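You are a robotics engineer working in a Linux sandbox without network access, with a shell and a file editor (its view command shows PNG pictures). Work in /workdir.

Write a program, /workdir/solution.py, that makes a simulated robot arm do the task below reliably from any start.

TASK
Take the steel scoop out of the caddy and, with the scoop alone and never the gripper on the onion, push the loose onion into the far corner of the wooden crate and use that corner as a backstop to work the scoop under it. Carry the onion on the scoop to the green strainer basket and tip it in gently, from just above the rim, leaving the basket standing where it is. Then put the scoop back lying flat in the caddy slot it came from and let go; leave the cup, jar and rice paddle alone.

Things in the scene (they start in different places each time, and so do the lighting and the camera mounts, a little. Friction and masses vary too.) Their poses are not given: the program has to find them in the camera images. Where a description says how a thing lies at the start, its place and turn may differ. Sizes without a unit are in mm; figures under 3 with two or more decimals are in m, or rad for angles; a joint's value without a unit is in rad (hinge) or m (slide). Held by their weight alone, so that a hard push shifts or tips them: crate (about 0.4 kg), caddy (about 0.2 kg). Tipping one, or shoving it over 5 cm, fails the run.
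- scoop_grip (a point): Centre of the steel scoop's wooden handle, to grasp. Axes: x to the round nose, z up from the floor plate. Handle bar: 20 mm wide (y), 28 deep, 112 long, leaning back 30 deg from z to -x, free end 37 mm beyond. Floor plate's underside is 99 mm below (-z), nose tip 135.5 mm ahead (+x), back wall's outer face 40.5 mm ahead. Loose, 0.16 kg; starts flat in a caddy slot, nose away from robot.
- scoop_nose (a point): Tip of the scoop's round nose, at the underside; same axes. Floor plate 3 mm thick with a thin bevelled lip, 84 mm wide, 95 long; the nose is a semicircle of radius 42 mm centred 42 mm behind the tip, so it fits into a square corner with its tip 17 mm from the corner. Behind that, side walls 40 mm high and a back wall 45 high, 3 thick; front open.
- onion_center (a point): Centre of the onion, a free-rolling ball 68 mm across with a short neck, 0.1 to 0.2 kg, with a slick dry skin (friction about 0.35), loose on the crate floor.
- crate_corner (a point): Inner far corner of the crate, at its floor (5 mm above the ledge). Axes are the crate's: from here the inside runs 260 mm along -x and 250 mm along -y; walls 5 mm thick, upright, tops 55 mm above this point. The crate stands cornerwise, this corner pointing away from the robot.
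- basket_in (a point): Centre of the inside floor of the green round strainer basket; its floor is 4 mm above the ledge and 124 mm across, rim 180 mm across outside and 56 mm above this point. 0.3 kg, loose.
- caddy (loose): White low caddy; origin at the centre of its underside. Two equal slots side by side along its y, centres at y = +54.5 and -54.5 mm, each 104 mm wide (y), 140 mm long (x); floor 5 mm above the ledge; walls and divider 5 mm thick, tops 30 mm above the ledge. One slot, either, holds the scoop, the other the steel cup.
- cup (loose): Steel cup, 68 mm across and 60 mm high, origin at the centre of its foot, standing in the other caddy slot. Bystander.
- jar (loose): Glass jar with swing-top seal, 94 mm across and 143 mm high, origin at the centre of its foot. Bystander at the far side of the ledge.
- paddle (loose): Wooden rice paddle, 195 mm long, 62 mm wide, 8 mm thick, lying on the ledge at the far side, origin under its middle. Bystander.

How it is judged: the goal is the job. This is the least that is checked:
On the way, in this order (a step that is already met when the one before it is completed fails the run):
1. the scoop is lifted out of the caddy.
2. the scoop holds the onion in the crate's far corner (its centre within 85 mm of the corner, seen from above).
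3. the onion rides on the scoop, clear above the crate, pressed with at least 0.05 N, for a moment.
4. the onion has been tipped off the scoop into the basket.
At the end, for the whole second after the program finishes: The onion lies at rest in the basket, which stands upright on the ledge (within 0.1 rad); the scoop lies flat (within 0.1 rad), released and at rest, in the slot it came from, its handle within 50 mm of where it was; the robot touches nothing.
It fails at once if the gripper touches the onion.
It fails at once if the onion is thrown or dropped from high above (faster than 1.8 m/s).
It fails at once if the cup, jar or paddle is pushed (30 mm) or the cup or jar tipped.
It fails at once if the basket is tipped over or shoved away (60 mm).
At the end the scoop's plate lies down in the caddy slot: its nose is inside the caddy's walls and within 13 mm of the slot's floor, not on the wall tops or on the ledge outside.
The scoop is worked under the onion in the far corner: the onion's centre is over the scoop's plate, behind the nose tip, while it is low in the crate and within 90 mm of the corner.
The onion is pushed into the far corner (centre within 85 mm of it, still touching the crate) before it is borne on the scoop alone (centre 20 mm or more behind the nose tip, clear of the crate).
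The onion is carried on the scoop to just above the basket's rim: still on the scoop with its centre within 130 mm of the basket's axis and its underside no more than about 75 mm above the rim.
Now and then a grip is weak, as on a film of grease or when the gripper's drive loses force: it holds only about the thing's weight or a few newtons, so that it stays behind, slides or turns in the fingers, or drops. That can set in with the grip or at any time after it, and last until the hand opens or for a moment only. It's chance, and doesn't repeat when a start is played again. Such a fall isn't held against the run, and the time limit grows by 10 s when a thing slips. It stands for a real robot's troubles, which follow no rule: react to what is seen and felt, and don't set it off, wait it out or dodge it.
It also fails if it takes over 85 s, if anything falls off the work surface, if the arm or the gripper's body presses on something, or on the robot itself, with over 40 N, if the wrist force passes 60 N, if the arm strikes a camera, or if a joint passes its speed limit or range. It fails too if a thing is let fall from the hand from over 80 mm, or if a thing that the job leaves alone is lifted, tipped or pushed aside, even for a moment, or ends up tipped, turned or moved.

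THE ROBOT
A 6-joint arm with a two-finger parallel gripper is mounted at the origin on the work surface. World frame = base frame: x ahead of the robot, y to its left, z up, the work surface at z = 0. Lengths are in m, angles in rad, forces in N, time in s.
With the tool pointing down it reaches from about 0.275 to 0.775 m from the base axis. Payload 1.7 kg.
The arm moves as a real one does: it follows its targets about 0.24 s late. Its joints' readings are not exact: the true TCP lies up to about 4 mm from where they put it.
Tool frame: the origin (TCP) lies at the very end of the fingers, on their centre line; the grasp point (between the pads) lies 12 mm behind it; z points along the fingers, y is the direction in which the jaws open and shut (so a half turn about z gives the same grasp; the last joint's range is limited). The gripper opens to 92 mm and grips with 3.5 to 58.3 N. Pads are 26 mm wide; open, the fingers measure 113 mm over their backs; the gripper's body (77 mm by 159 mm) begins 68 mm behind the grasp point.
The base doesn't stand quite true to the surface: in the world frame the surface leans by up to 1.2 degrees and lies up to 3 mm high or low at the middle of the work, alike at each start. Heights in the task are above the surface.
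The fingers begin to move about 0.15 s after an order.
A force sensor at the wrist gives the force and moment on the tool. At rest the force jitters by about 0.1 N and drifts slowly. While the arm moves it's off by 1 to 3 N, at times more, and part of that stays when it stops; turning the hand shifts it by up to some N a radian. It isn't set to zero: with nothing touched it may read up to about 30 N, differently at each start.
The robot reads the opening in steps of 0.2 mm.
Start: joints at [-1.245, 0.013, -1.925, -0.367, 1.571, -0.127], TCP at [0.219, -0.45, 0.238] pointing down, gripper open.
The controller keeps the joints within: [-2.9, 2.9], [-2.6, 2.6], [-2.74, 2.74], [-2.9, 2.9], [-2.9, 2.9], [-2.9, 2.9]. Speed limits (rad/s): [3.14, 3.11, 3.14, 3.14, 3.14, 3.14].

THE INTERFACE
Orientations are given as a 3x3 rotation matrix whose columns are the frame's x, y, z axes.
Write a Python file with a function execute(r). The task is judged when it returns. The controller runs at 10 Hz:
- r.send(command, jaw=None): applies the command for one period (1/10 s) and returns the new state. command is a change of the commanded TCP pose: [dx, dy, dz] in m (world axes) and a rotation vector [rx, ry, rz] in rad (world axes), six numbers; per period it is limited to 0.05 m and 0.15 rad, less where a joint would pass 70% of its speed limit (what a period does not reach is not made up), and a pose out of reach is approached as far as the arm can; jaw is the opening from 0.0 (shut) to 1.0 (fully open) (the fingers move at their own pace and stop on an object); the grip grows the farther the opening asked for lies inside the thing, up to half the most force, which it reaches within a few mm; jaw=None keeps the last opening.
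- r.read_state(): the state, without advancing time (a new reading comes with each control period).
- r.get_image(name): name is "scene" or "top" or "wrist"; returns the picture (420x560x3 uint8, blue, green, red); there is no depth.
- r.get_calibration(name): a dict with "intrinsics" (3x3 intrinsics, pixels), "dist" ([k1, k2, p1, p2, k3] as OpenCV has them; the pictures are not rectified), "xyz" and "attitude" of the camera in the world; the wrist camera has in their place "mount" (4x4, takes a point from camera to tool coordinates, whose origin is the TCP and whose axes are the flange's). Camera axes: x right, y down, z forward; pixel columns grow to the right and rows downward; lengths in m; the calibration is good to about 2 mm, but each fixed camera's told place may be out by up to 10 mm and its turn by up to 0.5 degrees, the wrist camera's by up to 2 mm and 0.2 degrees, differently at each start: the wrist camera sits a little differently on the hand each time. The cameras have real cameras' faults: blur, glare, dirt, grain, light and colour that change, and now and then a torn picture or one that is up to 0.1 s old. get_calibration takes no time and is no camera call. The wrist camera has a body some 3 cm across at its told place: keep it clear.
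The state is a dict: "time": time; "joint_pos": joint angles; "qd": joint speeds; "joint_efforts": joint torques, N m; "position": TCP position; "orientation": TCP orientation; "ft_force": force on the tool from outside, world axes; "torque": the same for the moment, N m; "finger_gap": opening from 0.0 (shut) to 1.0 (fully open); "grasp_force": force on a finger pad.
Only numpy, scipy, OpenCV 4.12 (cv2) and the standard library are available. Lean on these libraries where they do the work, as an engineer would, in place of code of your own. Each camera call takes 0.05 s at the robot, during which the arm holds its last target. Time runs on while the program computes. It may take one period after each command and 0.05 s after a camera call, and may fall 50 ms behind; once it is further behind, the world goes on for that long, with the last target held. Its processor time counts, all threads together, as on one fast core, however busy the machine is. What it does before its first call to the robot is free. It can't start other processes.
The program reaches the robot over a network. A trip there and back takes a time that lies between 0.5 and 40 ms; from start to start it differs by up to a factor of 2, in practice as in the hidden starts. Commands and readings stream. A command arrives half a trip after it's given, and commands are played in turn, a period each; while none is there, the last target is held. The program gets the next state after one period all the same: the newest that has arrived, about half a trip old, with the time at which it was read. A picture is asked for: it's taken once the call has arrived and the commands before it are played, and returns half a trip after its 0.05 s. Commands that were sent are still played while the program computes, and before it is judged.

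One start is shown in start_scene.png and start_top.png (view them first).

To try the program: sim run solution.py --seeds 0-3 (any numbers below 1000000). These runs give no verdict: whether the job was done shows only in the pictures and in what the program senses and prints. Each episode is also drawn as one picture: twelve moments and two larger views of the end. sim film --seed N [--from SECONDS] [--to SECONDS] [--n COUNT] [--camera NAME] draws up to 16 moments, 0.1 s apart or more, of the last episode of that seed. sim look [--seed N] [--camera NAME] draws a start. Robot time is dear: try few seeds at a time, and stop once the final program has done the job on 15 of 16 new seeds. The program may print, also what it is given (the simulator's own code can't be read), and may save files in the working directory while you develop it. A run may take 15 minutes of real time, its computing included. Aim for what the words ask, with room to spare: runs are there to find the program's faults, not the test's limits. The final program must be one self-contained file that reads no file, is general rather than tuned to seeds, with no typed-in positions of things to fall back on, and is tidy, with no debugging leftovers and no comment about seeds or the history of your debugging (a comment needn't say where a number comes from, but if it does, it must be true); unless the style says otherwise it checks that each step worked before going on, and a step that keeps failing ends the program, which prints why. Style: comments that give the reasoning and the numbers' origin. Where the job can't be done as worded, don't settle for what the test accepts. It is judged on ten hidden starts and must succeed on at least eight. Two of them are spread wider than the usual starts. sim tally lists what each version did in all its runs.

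View /workdir/start_scene.png

View /workdir/start_top.png

```bash
cd /workdir; ls -la; sim --help; sim run --help; sim look --help; sim film --help; nproc; python3 -c "import cv2,scipy,numpy;print(cv2.__version__,scipy.__version__,numpy.__version__)"; pip list 2>/dev/null
```

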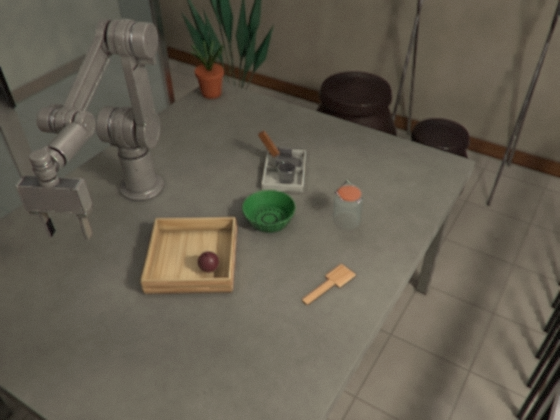

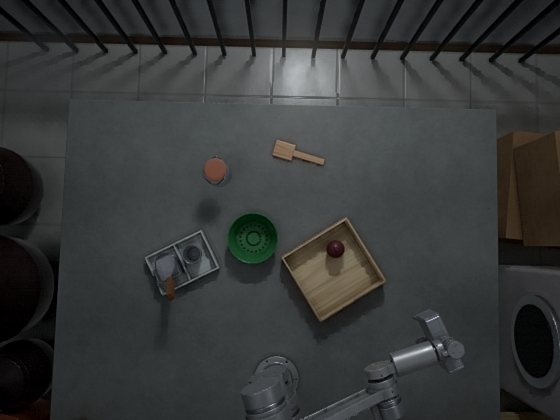

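```text
total 580
drwxr-xr-x  3 agent agent   4096 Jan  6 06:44 .
drwxr-xr-x 23 root  root    4096 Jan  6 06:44 ..
drwxr-xr-x  2 agent agent   4096 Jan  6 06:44 pics
-rw-r--r--  1 agent agent 305791 Jan  1  1970 start_scene.png
-rw-r--r--  1 agent agent 273744 Jan  1  1970 start_top.png
usage: sim [-h] {run,look,film,tally} ...

positional arguments:
  {run,look,film,tally}

options:
  -h, --help            show this help message and exit
usage: sim run [-h] [--seeds SEEDS] [--film] program

positional arguments:
  program

options:
  -h, --help     show this help message and exit
  --seeds SEEDS
  --film
usage: sim look [-h] [--seed SEED] [--camera CAMERA]

options:
  -h, --help       show this help message and exit
  --seed SEED
  --camera CAMERA
usage: sim film [-h] [--seed SEED] [--from START] [--to STOP] [--n N]
                [--camera CAMERA]

options:
  -h, --help       show this help message and exit
  --seed SEED
  --from START
  --to STOP
  --n N
  --camera CAMERA
4
4.12.0 1.16.1 2.3.5
```

```bash
cd /workdir; mkdir -p dev; for s in 1 2 3 4 5 6 7 8 9 10 11 12; do sim look --seed $s --camera top; done; sim look --seed 1 --camera wrist;  sim look --seed 1; ls pics; sim tally
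```

```text
picture: /workdir/pics/look_1.png
picture: /workdir/pics/look_2.png
picture: /workdir/pics/look_3.png
picture: /workdir/pics/look_4.png
picture: /workdir/pics/look_5.png
picture: /workdir/pics/look_6.png
picture: /workdir/pics/look_7.png
picture: /workdir/pics/look_8.png
picture: /workdir/pics/look_9.png
picture: /workdir/pics/look_10.png
picture: /workdir/pics/look_11.png
picture: /workdir/pics/look_12.png
picture: /workdir/pics/look_13.png
picture: /workdir/pics/look_14.png
look_1.png
look_10.png
look_11.png
look_12.png
look_13.png
look_14.png
look_2.png
look_3.png
look_4.png
look_5.png
look_6.png
look_7.png
look_8.png
look_9.png
no runs yet
```

```bash
cd /workdir; python3 -c "
import cv2,numpy as np
im=[cv2.imread(f'pics/look_{i}.png') for i in range(1,15)]
print([i.shape for i in im])
cv2.imwrite('dev/m.png',np.vstack([np.hstack(im[i*3:i*3+3]) for i in range(4)]))
"
```

View /workdir/dev/m.png

View /workdir/pics/look_13.png

```text
[(420, 560, 3), (420, 560, 3), (420, 560, 3), (420, 560, 3), (420, 560, 3), (420, 560, 3), (420, 560, 3), (420, 560, 3), (420, 560, 3), (420, 560, 3), (420, 560, 3), (420, 560, 3), (420, 560, 3), (420, 560, 3)]
```

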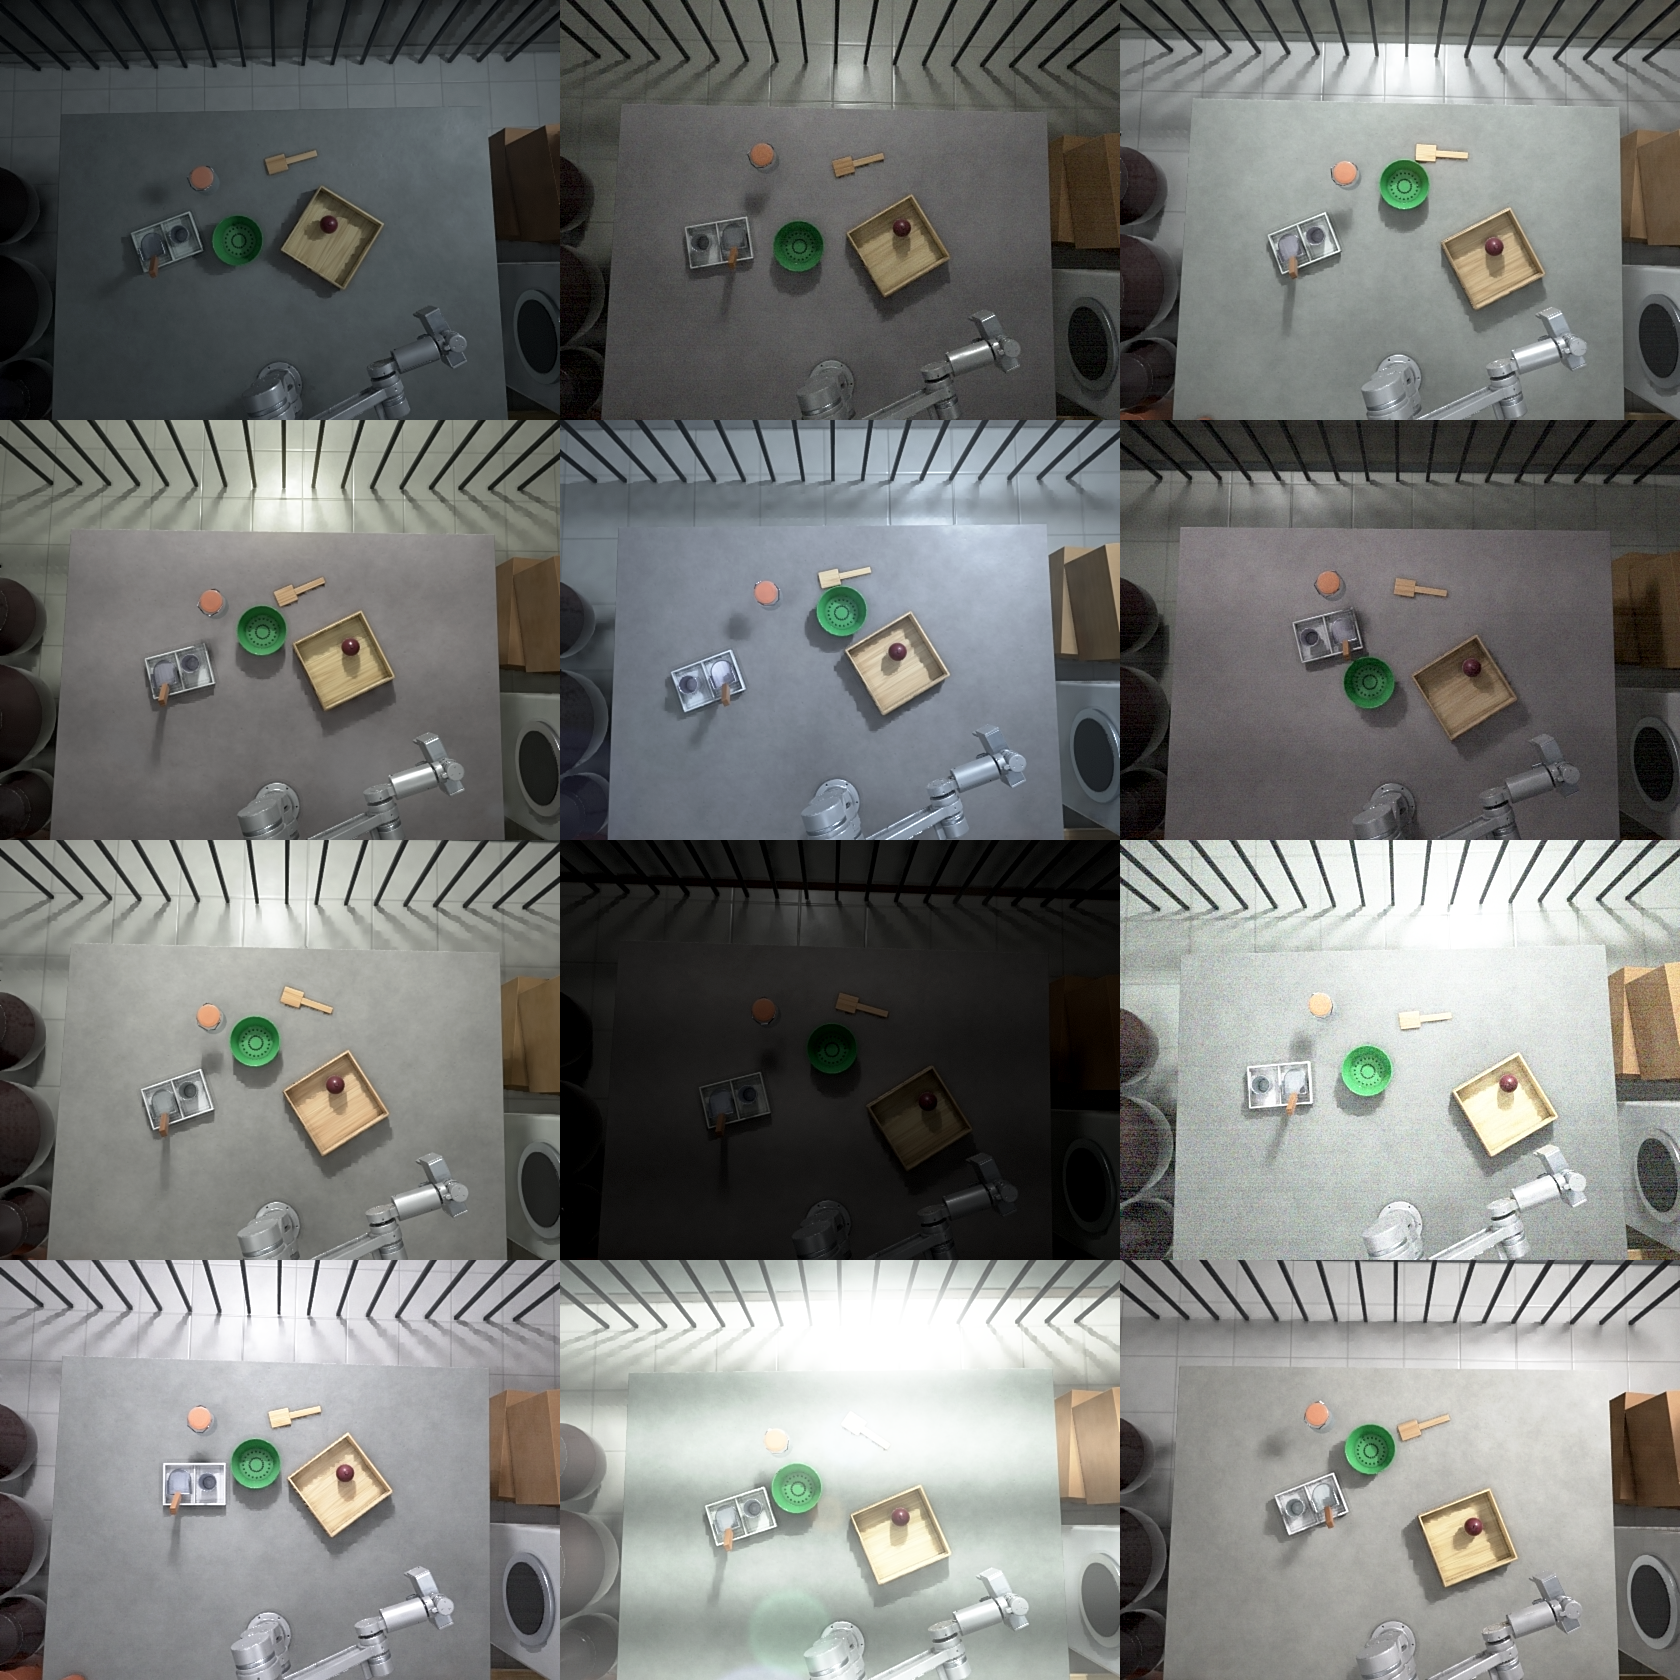

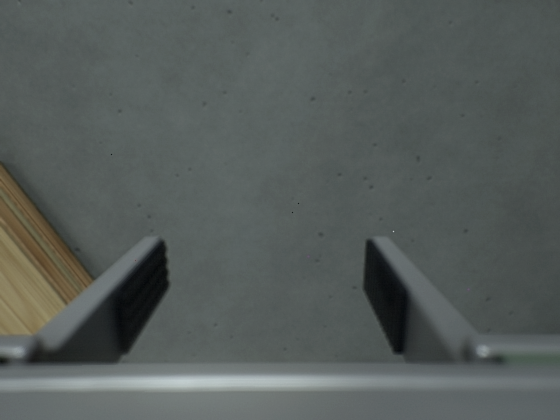

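```bash
cd /workdir; cat > dev/p1.py <<'E'
import numpy as np, cv2, pickle, time
def execute(r):
    np.set_printoptions(precision=4,suppress=True)
    s=r.read_state(); print(s)
    for n in ('scene','top','wrist'): print(n,r.get_calibration(n))
    for i in range(3):
        s=r.send([0,0,0,0,0,0]); print(s['time'])
    for i in range(3):
        r.get_image('top'); print(r.read_state()['time'])
    print(dir(r))
E
sim run dev/p1.py --seeds 1
```

```text
seed 1: ran (1.8 s)
  peaks (forces smoothed over 0.04 s; joint_speed as a share of its limit): {'wrist_N': 0.03, 'joint_speed': 0.0}
  printed:
    {'time': 0.0, 'joint_pos': array([-1.2448,  0.0133, -1.926 , -0.3672,  1.5708, -0.1268]), 'qd': array([-0.0001,  0.0002, -0.0004,  0.0002,  0.001 ,  0.0006]), 'joint_efforts': array([  0.1116, -13.4611,  15.5075,  -3.1837,   0.0191,   0.0156]), 'position': array([ 0.2187, -0.4494,  0.238 ]), 'orientation': array([[ 0.4375, -0.8992, -0.0004],
           [-0.8992, -0.4375,  0.0012],
           [-0.0013, -0.0002, -1.    ]]), 'ft_force': array([ 0.9391, -6.1463, -2.7674]), 'torque': array([0.0265, 0.0106, 0.0034]), 'grasp_force': 0.0, 'finger_gap': 0.9999564933652382}
    scene {'intrinsics': array([[532.4667,   0.    , 284.9833],
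           [  0.    , 532.4667, 223.5   ],
           [  0.    ,   0.    ,   1.    ]]), 'dist': array([-0.0007,  0.    ,  0.    ,  0.    ,  0.    ]), 'xyz': array([ 1.2491, -1.0325,  1.2097]), 'attitude': array([[ 0.8461,  0.3632, -0.3901],
           [ 0.533 , -0.5753,  0.6204],
           [ 0.0009, -0.7329, -0.6804]])}
    top {'intrinsics': array([[468.5712,   0.    , 279.5   ],
           [  0.    , 468.5712, 209.5   ],
           [  0.    ,   0.    ,   1.    ]]), 'dist': array([0., 0., 0., 0., 0.]), 'xyz': array([0.4345, 0.0086, 1.7048]), 'attitude': array([[-0.0203, -0.9946,  0.102 ],
           [-0.9998,  0.0199, -0.005 ],
           [ 0.0029, -0.1021, -0.9948]])}
    wrist {'intrinsics': array([[370.0667,   0.    , 279.15  ],
           [  0.    , 370.0667, 204.1333],
           [  0.    ,   0.    ,   1.    ]]), 'dist': array([0.0232, 0.    , 0.    , 0.    , 0.    ]), 'mount': array([[-0.0009, -0.9693, -0.2459,  0.0687],
           [ 1.    , -0.0007, -0.0011,  0.0044],
           [ 0.0009, -0.2459,  0.9693, -0.1627],
           [ 0.    ,  0.    ,  0.    ,  1.    ]])}
    0.0917
    0.1917
    0.2917
    0.3583
    0.425
    0.4917
    ['PlanningError', '__class__', '__delattr__', '__dict__', '__dir__', '__doc__', '__eq__', '__format__', '__ge__', '__getattribute__', '__getstate__', '__gt__', '__hash__', '__init__', '__init_subclass__', '__le__', '__lt__', '__module__', '__ne__', '__new__', '__reduce__', '__reduce_ex__', '__repr__', '__setattr__', '__sizeof__', '__str__', '__subclasshook__', '__weakref__', 'get_calibration', 'get_image', 'read_state', 'send']
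seed 1 drawn, picture: /workdir/pics/film_1_1.png
1 run
```

```bash
cd /workdir; for s in 13 14 15 16 17 18 19 20 21 22 23 24 25 26 27 28 29 30 31 32 33 34 35 36 37 38 39 40 41 42; do sim look --seed $s --camera top >/dev/null; done; python3 -c "
import cv2,numpy as np
im=[cv2.imread(f'pics/look_{i}.png')[120:350,90:450] for i in range(15,45)]
cv2.imwrite('dev/m.png',np.vstack([np.hstack(im[i*5:i*5+5]) for i in range(6)]))
"
```

View /workdir/dev/m.png

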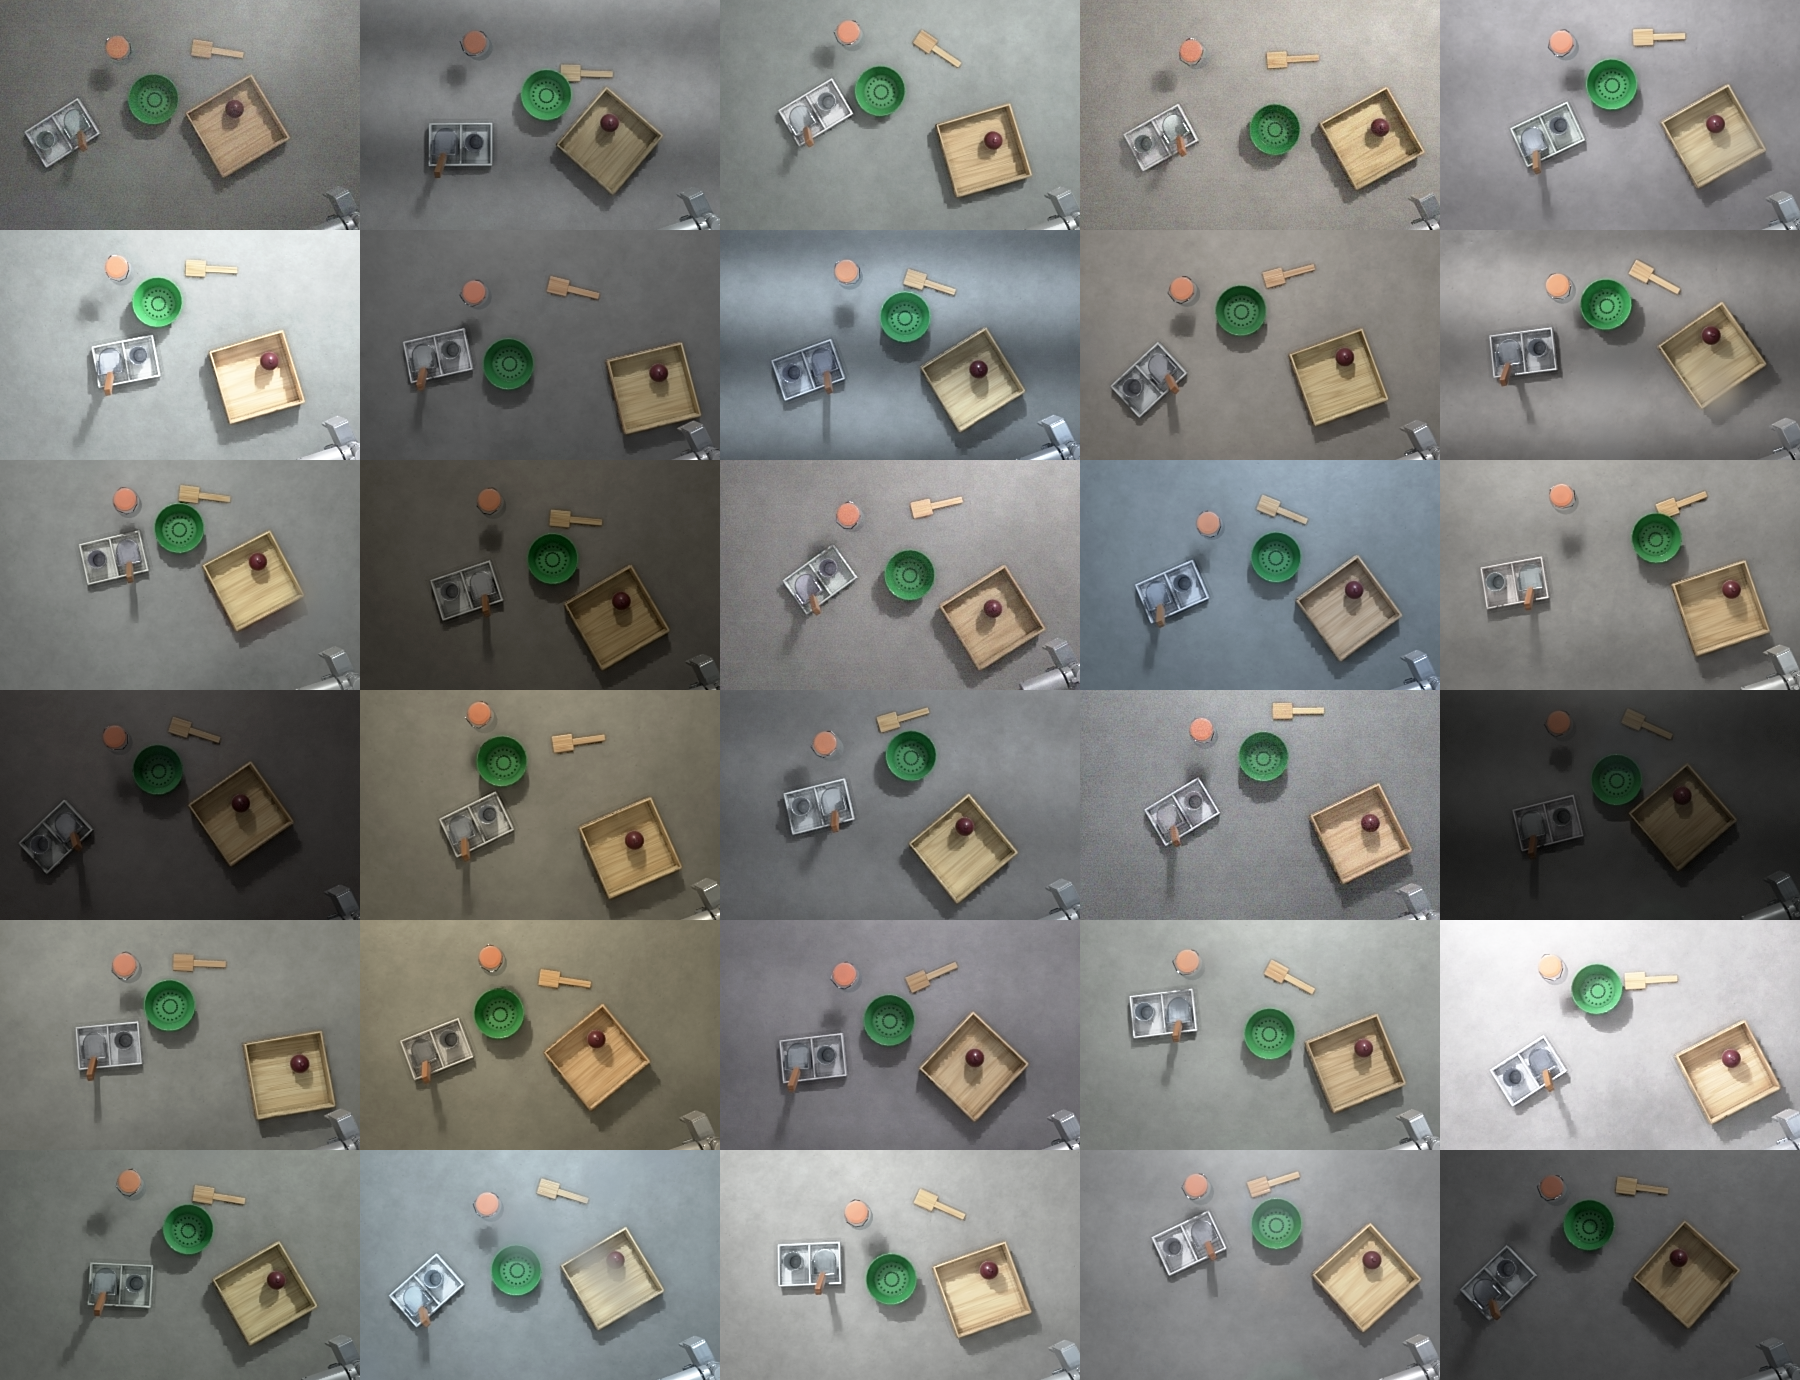

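```bash
cd /workdir; cat > dev/coarse.py <<'E'
import numpy as np, cv2
from scipy.spatial.transform import Rotation as Rot
def rz(a): return Rot.from_rotvec([0,0,a]).as_matrix()
class View:
    def __init__(s,img,K,dist,R,t): s.img,s.K,s.dist,s.R,s.t=img,np.asarray(K),np.asarray(dist),np.asarray(R),np.asarray(t)
    def project(s,P):
        c=(P-s.t)@s.R
        xy=c[...,:2]/np.maximum(c[...,2:],1e-3)
        r2=np.minimum((xy**2).sum(-1,keepdims=True),4)
        xy=xy*(1+s.dist[0]*r2)
        return xy*[s.K[0,0],s.K[1,1]]+s.K[:2,2]
CELL=0.004; X0,Y0=0.10,-0.72; NX,NY=200,360
def plan(v,img,z):
    x,y=np.meshgrid(X0+CELL*np.arange(NX),Y0+CELL*np.arange(NY),indexing='ij')
    uv=v.project(np.dstack([x,y,np.full_like(x,z)])).astype(np.float32)
    return cv2.remap(img,uv,None,cv2.INTER_LINEAR,borderMode=cv2.BORDER_REPLICATE)
def logimg(img):
    f=img.astype(np.float32)
    return np.log(f+0.1*np.median(f)+1)
def box(hx,hy,yaw,n=101,c=(0,0)):
    g=(np.arange(n)-n//2)*CELL
    x,y=np.meshgrid(g,g,indexing='ij')
    u=np.cos(yaw)*x+np.sin(yaw)*y-c[0]; v=-np.sin(yaw)*x+np.cos(yaw)*y-c[1]
    return np.maximum(abs(u)-hx,abs(v)-hy)
def best(score):
    _,m,_,(j,i)=cv2.minMaxLoc(score); return m,np.array([X0+CELL*i,Y0+CELL*j])
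def corr(f,k): return cv2.filter2D(f,-1,k.astype(np.float32),borderType=cv2.BORDER_REPLICATE)
def contrast(i,o): return i/i.sum()-o/o.sum()
def coarse(v):
    L=logimg(cv2.GaussianBlur(v.img,(0,0),0.6))
    P=plan(v,L,0.055); B,G,R=cv2.split(P-np.median(P,axis=(0,1)).astype(np.float32))
    g=(np.arange(61)-30)*CELL; rad=np.hypot(*np.meshgrid(g,g))
    sb,basket=best(corr(np.clip(G-R,0,0.25),contrast(rad<0.088,(rad>0.092)&(rad<0.11))))
    wood=np.clip(R-B,0,0.2)
    res=[]
    for yaw in np.radians(np.arange(0,90,3)):
        d=box(.132,.132,yaw,111)
        res.append((*best(corr(wood,contrast((d<0)&(d>-0.04),(d>0.003)&(d<0.025)))),yaw))
    sc,crate,cyaw=max(res,key=lambda r:r[0])
    red=cv2.GaussianBlur(2*R-2*G-(G-B)*1,(0,0),3)
    x,y=np.meshgrid(X0+CELL*np.arange(NX)-crate[0],Y0+CELL*np.arange(NY)-crate[1],indexing='ij')
    so,onion=best(np.where(np.hypot(x,y)<0.14,red,-1).astype(np.float32))
    P=plan(v,L,0.03).mean(2); ridge=np.clip(P-cv2.GaussianBlur(P,(0,0),2),-0.08,0.08)
    res=[]
    for yaw in np.radians(np.arange(-90,90,3)):
        d=np.minimum(abs(box(.0725,.0545,yaw,81,(0,.0545))),abs(box(.0725,.0545,yaw,81,(0,-.0545))))
        k=np.exp(-(d/0.004)**2); 
        res.append((*best(corr(ridge,contrast(k,np.exp(-(d/0.012)**2)))),yaw))
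    sd,caddy,dyaw=max(res,key=lambda r:r[0])
    W=L[...,2]-L[...,0]
    sl=[]
    for side in (1,-1):
        pts=np.array([[x,side*.0545+dy,0.104-(x+.088)*1.732] for x in np.linspace(-.105,-.07,8) for dy in(-.006,0,.006)])@rz(dyaw).T+[*caddy,0]
        uv=v.project(pts).astype(np.float32)
        sl.append(cv2.remap(W,uv[None],None,1).mean())
    side=1 if sl[0]>sl[1] else -1
    return dict(basket=basket,crate=crate,cyaw=cyaw,onion=onion,caddy=caddy,dyaw=dyaw,side=side,scores=np.array([sb,sc,so,sd,abs(sl[0]-sl[1])]))
if __name__=='__main__':
    import time
    np.set_printoptions(precision=3,suppress=True)
    out=[]
    for i in list(range(1,13))+list(range(15,45)):
        v=View(cv2.imread(f'pics/look_{i}.png'),[[468.57,0,279.5],[0,468.57,209.5],[0,0,1]],[0]*5,[[-0.0203,-0.9946,0.102],[-0.9998,0.0199,-0.005],[0.0029,-0.1021,-0.9948]],[0.4345,0.0086,1.7048])
        t=time.process_time(); c=coarse(v); print(i,round(time.process_time()-t,2),c['scores'],c['caddy'],c['crate'],c['basket'])
        im=v.img.copy()
        def pl(P,col): cv2.polylines(im,[v.project(P).round().astype(np.int32)],True,col)
        sq=np.array([[1,1,0],[1,-1,0],[-1,-1,0],[-1,1,0]])
        pl(sq*.132@rz(c['cyaw']).T+[*c['crate'],.055],(255,0,0))
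        pl((sq*[.07,.052,0]+[0,c['side']*.0545,0])@rz(c['dyaw']).T+[*c['caddy'],.03],(0,0,255))
        pl(sq*.01+[*c['onion'],.055],(0,255,255));pl(sq*.01+[*c['basket'],.055],(0,255,255))
        out.append(im[140:340,110:420])
    cv2.imwrite('dev/m.png',np.vstack([np.hstack(out[i*6:i*6+6]) for i in range(7)]))
E
python3 dev/coarse.py
```

View /workdir/dev/m.png

```text
1 0.3 [0.192 0.132 1.401 0.045 0.505] [0.5   0.404] [ 0.508 -0.184] [0.5   0.152]
2 0.31 [0.201 0.128 0.963 0.053 0.495] [0.5   0.432] [ 0.476 -0.208] [0.476 0.148]
3 0.3 [0.206 0.139 1.002 0.056 0.385] [0.496 0.344] [ 0.424 -0.32 ] [ 0.692 -0.016]
4 0.31 [0.214 0.132 0.952 0.049 0.287] [0.468 0.36 ] [ 0.492 -0.224] [0.6   0.064]
5 0.3 [0.195 0.148 0.784 0.05  0.41 ] [0.436 0.472] [ 0.484 -0.2  ] [ 0.672 -0.008]
6 0.3 [0.186 0.145 1.179 0.046 0.464] [0.592 0.26 ] [ 0.396 -0.22 ] [0.42  0.112]
7 0.3 [0.196 0.131 1.004 0.053 0.389] [0.44  0.368] [ 0.416 -0.196] [0.636 0.088]
8 0.3 [0.161 0.104 2.284 0.052 0.927] [0.436 0.376] [ 0.372 -0.28 ] [0.604 0.028]
9 0.3 [0.206 0.124 0.713 0.048 0.36 ] [0.492 0.432] [ 0.396 -0.36 ] [0.532 0.12 ]
10 0.29 [0.209 0.144 0.948 0.046 0.432] [0.564 0.308] [ 0.544 -0.208] [0.628 0.088]
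11 0.28 [0.222 0.125 0.562 0.051 0.293] [0.448 0.356] [ 0.372 -0.204] [0.54  0.156]
12 0.29 [0.197 0.145 0.993 0.047 0.302] [0.492 0.316] [ 0.36  -0.228] [0.68  0.108]
15 0.3 [0.211 0.148 0.574 0.048 0.316] [0.464 0.456] [ 0.472 -0.164] [0.572 0.132]
16 0.3 [0.195 0.154 0.852 0.055 0.372] [0.42 0.32] [ 0.42  -0.204] [0.584 0.016]
17 0.29 [0.214 0.148 1.006 0.048 0.404] [0.536 0.34 ] [ 0.384 -0.248] [0.6   0.108]
18 0.29 [0.212 0.138 0.87  0.045 0.393] [0.444 0.392] [ 0.424 -0.352] [ 0.464 -0.012]
19 0.28 [0.19  0.141 0.825 0.051 0.222] [0.456 0.296] [ 0.432 -0.284] [0.624 0.064]
20 0.28 [0.207 0.144 0.938 0.05  0.28 ] [0.464 0.232] [ 0.396 -0.224] [0.668 0.116]
21 0.28 [0.203 0.131 1.044 0.052 0.515] [0.488 0.404] [ 0.356 -0.352] [0.452 0.148]
22 0.28 [0.201 0.145 1.071 0.055 0.35 ] [0.436 0.364] [ 0.388 -0.212] [0.612 0.016]
23 0.27 [0.204 0.138 1.071 0.048 0.485] [0.404 0.436] [ 0.396 -0.232] [0.64  0.104]
24 0.27 [0.182 0.12  1.066 0.054 0.437] [0.5   0.384] [ 0.48  -0.292] [0.66  0.084]
25 0.26 [0.213 0.12  1.187 0.049 0.38 ] [0.584 0.276] [ 0.492 -0.22 ] [0.68  0.036]
26 0.27 [0.188 0.111 1.442 0.058 0.615] [0.468 0.3  ] [ 0.364 -0.24 ] [ 0.572 -0.008]
27 0.28 [0.215 0.144 0.895 0.045 0.323] [0.508 0.324] [ 0.36  -0.284] [0.516 0.004]
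28 0.28 [0.216 0.154 1.074 0.05  0.332] [0.464 0.352] [ 0.396 -0.272] [ 0.576 -0.02 ]
29 0.28 [0.211 0.143 0.984 0.05  0.443] [0.5   0.416] [ 0.392 -0.312] [ 0.644 -0.096]
30 0.29 [0.197 0.122 1.402 0.055 0.609] [0.416 0.48 ] [ 0.484 -0.184] [0.64  0.112]
31 0.29 [0.195 0.113 1.037 0.054 0.257] [0.452 0.264] [ 0.364 -0.288] [0.672 0.172]
32 0.29 [0.198 0.125 1.089 0.051 0.537] [0.52  0.328] [ 0.356 -0.172] [ 0.688 -0.004]
33 0.3 [0.208 0.137 0.888 0.059 0.387] [0.5   0.316] [ 0.408 -0.312] [0.688 0.024]
34 0.3 [0.189 0.112 1.082 0.055 0.572] [0.46  0.296] [ 0.476 -0.192] [0.604 0.048]
35 0.3 [0.183 0.123 1.212 0.046 0.529] [0.484 0.292] [ 0.368 -0.328] [0.62  0.072]
36 0.3 [0.206 0.13  1.124 0.053 0.441] [0.476 0.408] [ 0.436 -0.164] [0.592 0.18 ]
37 0.29 [0.193 0.125 0.978 0.054 0.353] [0.444 0.348] [ 0.404 -0.224] [0.568 0.076]
38 0.3 [0.207 0.143 0.902 0.051 0.475] [0.604 0.384] [ 0.408 -0.292] [0.52  0.004]
39 0.31 [0.209 0.138 0.822 0.044 0.315] [0.4   0.364] [ 0.38  -0.344] [0.68  0.116]
40 0.3 [0.2   0.129 1.066 0.05  0.465] [0.452 0.252] [ 0.412 -0.26 ] [0.64  0.008]
41 0.29 [0.204 0.144 0.4   0.052 0.42 ] [0.436 0.44 ] [ 0.464 -0.216] [0.496 0.12 ]
42 0.3 [0.207 0.144 0.964 0.048 0.292] [0.528 0.36 ] [ 0.424 -0.252] [0.468 0.068]
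43 0.29 [0.203 0.116 0.747 0.049 0.298] [0.604 0.292] [ 0.472 -0.344] [ 0.66  -0.024]
44 0.3 [0.182 0.132 1.153 0.047 0.471] [0.464 0.472] [ 0.484 -0.2  ] [0.66  0.148]
```

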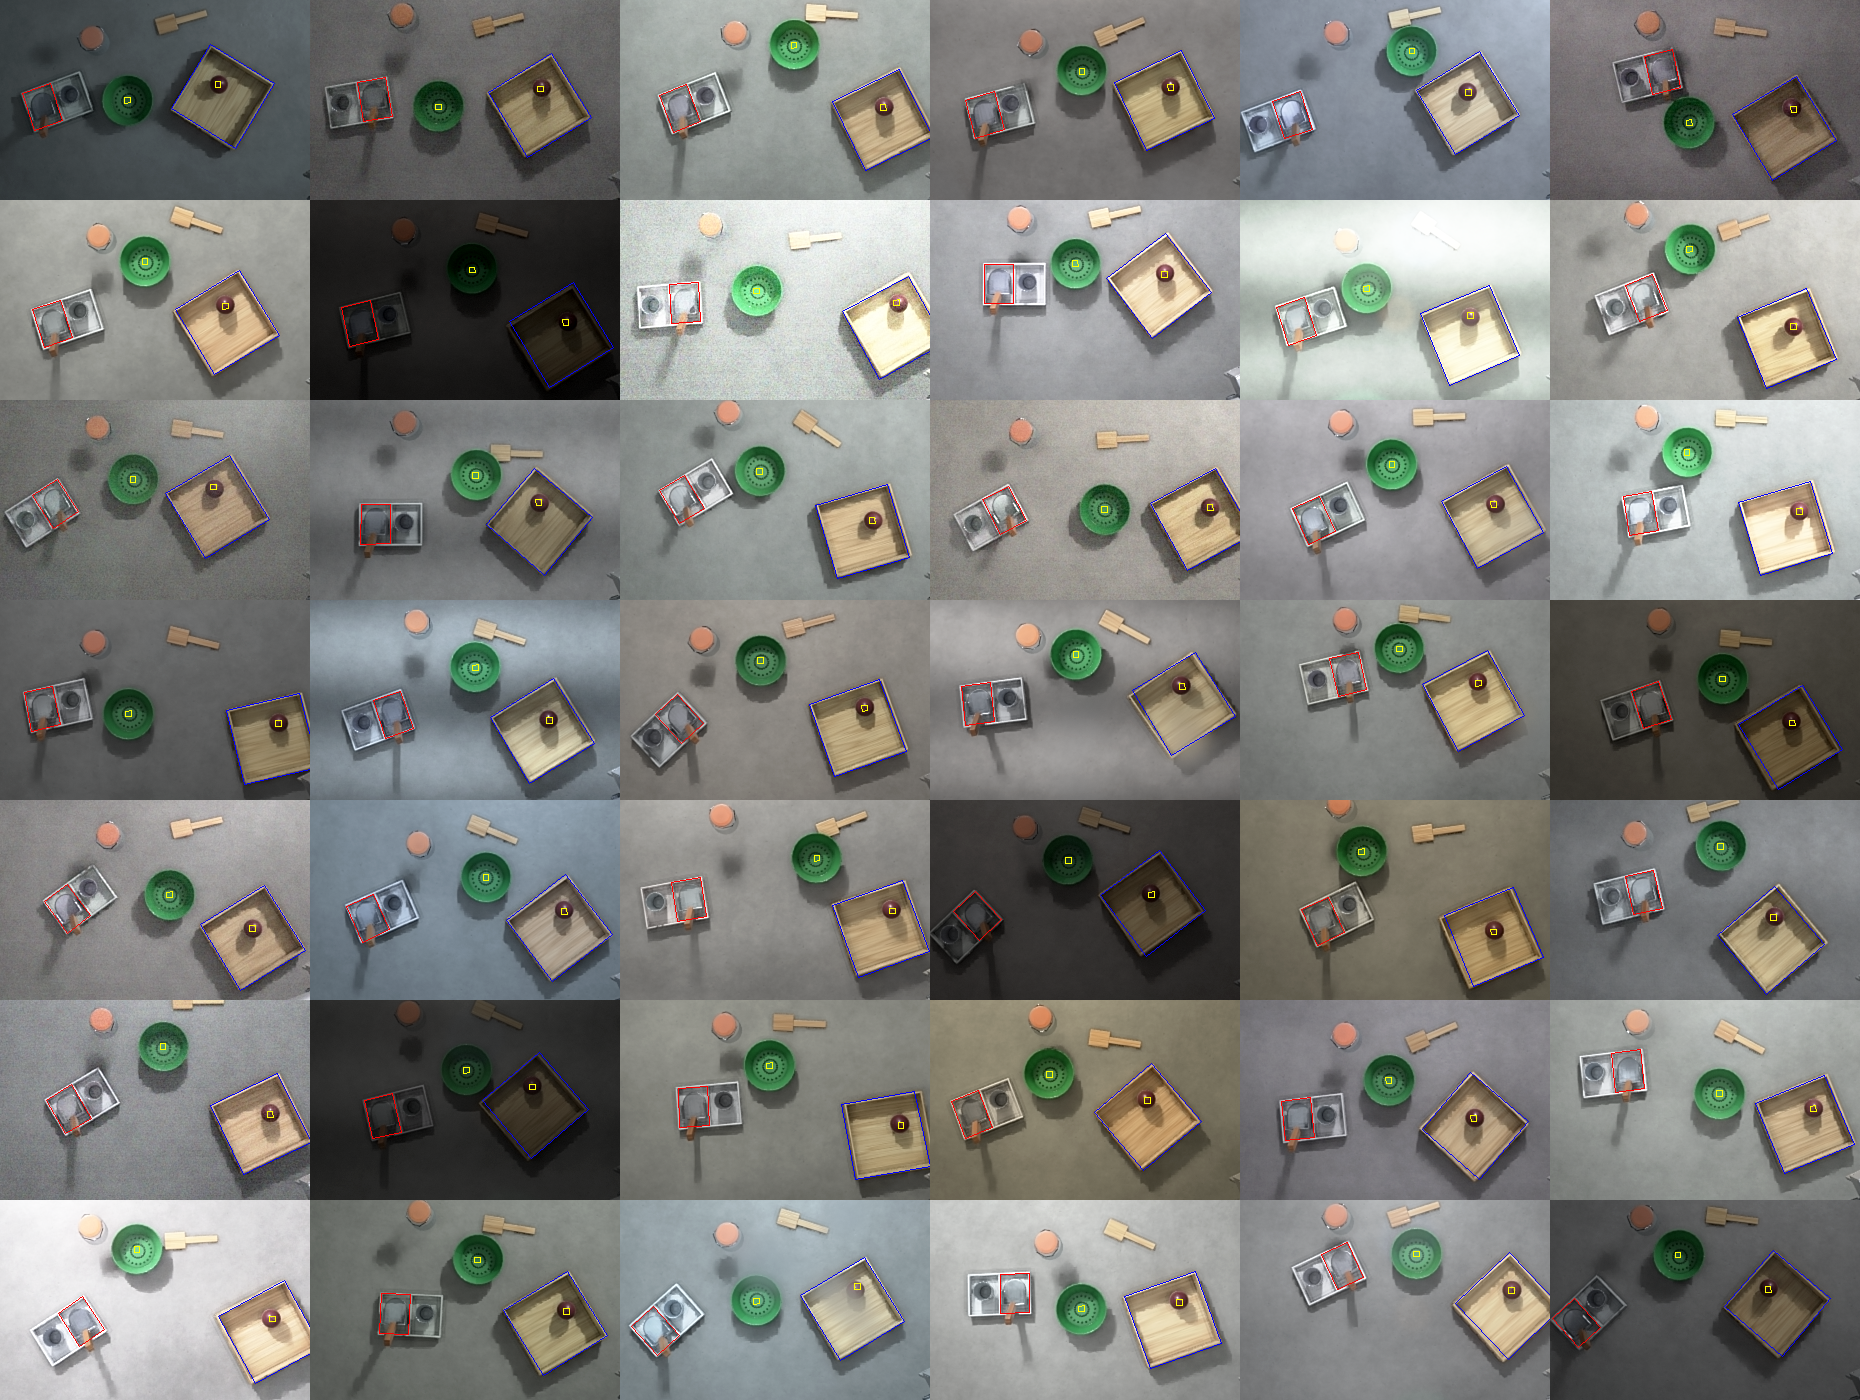

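```bash
cd /workdir; cat dev/coarse.py | sed '/^if __name__/,$d' > dev/p2.py; cat >> dev/p2.py <<'E'
import pickle,time
def ry(a): return Rot.from_rotvec([0,a,0]).as_matrix()
DOWN=np.diag([1.,-1,-1])
def tool(yaw,tilt): return rz(yaw)@ry(-tilt)@DOWN
def execute(r):
    np.set_printoptions(precision=4,suppress=True)
    log=[];shots=[]
    s=r.read_state(); cur=[s['position'].copy(),s['orientation'].copy()]
    def step(p,R,jaw=None):
        s=r.send([*(p-cur[0]),*Rot.from_matrix(R@cur[1].T).as_rotvec()],jaw); cur[:]=p,R; log.append((s,p,R)); return s
    def move(p,R,v=0.3,w=0.8,settle=6):
        p=np.array(p);p0,R0=cur; rv=Rot.from_matrix(R@R0.T).as_rotvec()
        n=int(max(np.linalg.norm(p-p0)/v,np.linalg.norm(rv)/w)*15)+3
        for i in range(1,n+1):
            u=i/n;u=u*u*(3-2*u); step(p0+u*(p-p0),Rot.from_rotvec(u*rv).as_matrix()@R0)
        for i in range(settle): s=step(p,R)
        print(round(s['time'],2),s['position']-p,Rot.from_matrix(s['orientation']@R.T).as_rotvec(),s['joint_pos'],s['ft_force'])
    cal={n:r.get_calibration(n) for n in('top','scene','wrist')}
    def snap(n,tag,k=2):
        ims=[r.get_image(n) for _ in range(k)]; shots.append((tag,n,ims,r.read_state())); return ims
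    c=cal['top']; im=np.median(snap('top','start',3),0).astype(np.uint8); snap('scene','start')
    c=coarse(View(im,c['intrinsics'],c['dist'],c['attitude'],c['xyz'])); print(c)
    M=cal['wrist']['mount']
    def look(pt,yaw,tilt,dist,tag,row=-0.1):
        R=tool(yaw,tilt); ray=M[:3,:3]@[0,row,1]
        move(np.array(pt)-R@(M[:3,3]+dist*ray),R); snap('wrist',tag)
    a=np.arctan2(c['crate'][1],c['crate'][0]); d=c['cyaw']+np.pi/4; d=a+(d-a+np.pi/4)%(np.pi/2)-np.pi/4
    look([*c['crate'],.05],d,.3,.42,'crate')
    look([*c['basket'],.05],np.arctan2(*c['basket'][::-1]),.5,.36,'basket')
    g=np.array([*c['caddy'],0])+rz(c['dyaw'])@[-.088,c['side']*.0545,.104]
    look([*c['caddy'],.03],c['dyaw'],.35,.40,'caddy')
    R=tool(c['dyaw'],np.radians(30)); move(g-R[:,2]*.085,R); snap('wrist','pre'); snap('top','pre');snap('scene','pre')
    pickle.dump((cal,c,log,shots),open('/workdir/dev/s_%d.pkl'%(cal['top']['xyz'][0]*1e5),'wb'))
E
sim run dev/p2.py --seeds 1; sim run dev/p2.py --seeds 8-9;  sim run dev/p2.py --seeds 11; ls -t dev
```

```text
seed 1: ran (12.02 s, 0.29 s of it while the program computed)
  peaks (forces smoothed over 0.04 s; joint_speed as a share of its limit): {'wrist_N': 0.74, 'joint_speed': 0.34}
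  printed:
    {'basket': array([0.5  , 0.152]), 'crate': array([ 0.508, -0.184]), 'cyaw': np.float64(0.9948376736367679), 'onion': array([ 0.548, -0.168]), 'caddy': array([0.5  , 0.404]), 'dyaw': np.float64(0.3141592653589793), 'side': 1, 'scores': array([0.2023, 0.1233, 1.3672, 0.0446, 0.4902])}
    4.02 [-0.     -0.0003  0.0005] [ 0.0001 -0.0011 -0.0004] [-0.6782 -0.2517 -2.1392 -0.5105  1.8028 -0.8646] [ 0.8334 -5.3948 -2.8932]
    6.65 [ 0.0002 -0.0005  0.001 ] [ 0.0005 -0.0023 -0.0003] [ 0.1001 -0.1899 -2.6981 -1.4317  1.6639 -0.1712] [ 0.9501 -5.628  -2.5665]
    8.88 [ 0.     -0.0006  0.0005] [ 0.0003 -0.0013 -0.0004] [ 0.6785  0.1345 -2.0423 -0.9359  1.4476  0.3441] [ 0.7972 -5.6468 -2.5653]
    10.32 [ 0.0006 -0.0002  0.0014] [ 0.001  -0.0016 -0.0004] [ 0.8456  0.372  -2.236  -1.5008  1.3139  0.4711] [ 1.4068 -5.9058 -2.4743]
seed 1 drawn, picture: /workdir/pics/film_2_1.png
1 run
seed 8: ran (11.93 s, 0.29 s of it while the program computed)
  peaks (forces smoothed over 0.04 s; joint_speed as a share of its limit): {'wrist_N': 0.73, 'joint_speed': 0.39}
  printed:
    {'basket': array([ 0.608, -0.004]), 'crate': array([ 0.392, -0.324]), 'cyaw': np.float64(0.5759586531581288), 'onion': array([ 0.432, -0.34 ]), 'caddy': array([0.424, 0.336]), 'dyaw': np.float64(0.2617993877991494), 'side': 1, 'scores': array([0.1659, 0.0977, 2.2317, 0.0528, 0.9532])}
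    3.22 [ 0.     -0.0004  0.0004] [-0.0002 -0.001  -0.0005] [-1.0283 -0.3892 -2.2412 -0.4902  1.7889 -0.7954] [0.144  0.326  5.3489]
    6.05 [-0.0001 -0.0005  0.0008] [-0.0001 -0.0017 -0.0004] [-0.1587  0.107  -2.4255 -1.4586  1.6435 -0.1333] [ 0.1029 -0.1718  5.5171]
    8.79 [ 0.0002 -0.0006  0.0005] [ 0.0002 -0.0013 -0.0006] [ 0.6853 -0.1869 -2.348  -0.9126  1.4286  0.401 ] [0.5651 0.4711 5.6413]
    10.22 [ 0.0006 -0.0001  0.0014] [ 0.0012 -0.0017 -0.0004] [ 0.9038  0.1536 -2.5409 -1.5587  1.266   0.5747] [0.3626 0.3859 5.5868]
seed 9: ran (12.18 s, 0.29 s of it while the program computed)
  peaks (forces smoothed over 0.04 s; joint_speed as a share of its limit): {'wrist_N': 0.73, 'joint_speed': 0.34}
  printed:
    {'basket': array([0.556, 0.108]), 'crate': array([ 0.412, -0.368]), 'cyaw': np.float64(0.47123889803846897), 'onion': array([ 0.496, -0.388]), 'caddy': array([0.516, 0.42 ]), 'dyaw': np.float64(0.05235987755982989), 'side': -1, 'scores': array([0.2055, 0.1194, 0.7935, 0.0495, 0.3681])}
    3.1 [-0.     -0.0003  0.0004] [-0.0004 -0.0009 -0.0005] [-1.0142 -0.2362 -2.1537 -0.5799  1.7629 -0.6771] [-3.5552 -1.8611 -4.8468]
    6.33 [-0.     -0.0005  0.0008] [ 0.0002 -0.0017 -0.0005] [ 0.0215 -0.0201 -2.5616 -1.4662  1.6521 -0.1493] [-3.6798 -2.1261 -4.9278]
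    8.97 [ 0.0001 -0.0006  0.0006] [ 0.     -0.0014 -0.0003] [ 0.7532  0.2493 -1.8601 -0.8116  1.3469  0.6702] [-3.4556 -2.0118 -4.9933]
    10.5 [0.0004 0.0001 0.0012] [ 0.0008 -0.0015 -0.0005] [ 0.7642  0.3143 -2.2771 -1.4343  1.2374  0.642 ] [-3.6881 -1.9069 -4.8652]
seed 8 drawn, picture: /workdir/pics/film_4_8.png
seed 9 drawn, picture: /workdir/pics/film_4_9.png
2 run
seed 11: ran (10.72 s, 0.26 s of it while the program computed)
  peaks (forces smoothed over 0.04 s; joint_speed as a share of its limit): {'wrist_N': 0.73, 'joint_speed': 0.39}
  printed:
    {'basket': array([0.536, 0.156]), 'crate': array([ 0.372, -0.208]), 'cyaw': np.float64(0.3665191429188092), 'onion': array([ 0.44 , -0.212]), 'caddy': array([0.44 , 0.356]), 'dyaw': np.float64(0.3141592653589793), 'side': 1, 'scores': array([0.2176, 0.1237, 0.5584, 0.0517, 0.2944])}
    2.89 [ 0.     -0.0006  0.0004] [-0.0005 -0.0007 -0.0006] [-0.7735 -0.8253 -2.4709 -0.358   1.6736 -0.3394] [-4.76    3.142  -3.6721]
    5.53 [-0.0001 -0.0004  0.0009] [ 0.0007 -0.0016 -0.001 ] [ 0.1089 -0.0491 -2.588  -1.4636  1.6541 -0.1522] [-4.9668  3.0941 -3.7036]
    7.56 [ 0.0002 -0.0006  0.0005] [ 0.0003 -0.0014 -0.0005] [ 0.6789 -0.1067 -2.2877 -0.9401  1.4474  0.3447] [-4.9066  3.0192 -3.5206]
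    9.0 [ 0.0006 -0.0001  0.0014] [ 0.0011 -0.0017 -0.0004] [ 0.8803  0.2094 -2.4886 -1.5825  1.2986  0.5033] [-4.7834  2.9993 -3.6884]
seed 11 drawn, picture: /workdir/pics/film_5_11.png
1 run
s_44226.pkl
s_45037.pkl
s_46780.pkl
s_43449.pkl
p2.py
m.png
coarse.py
p1.py
```

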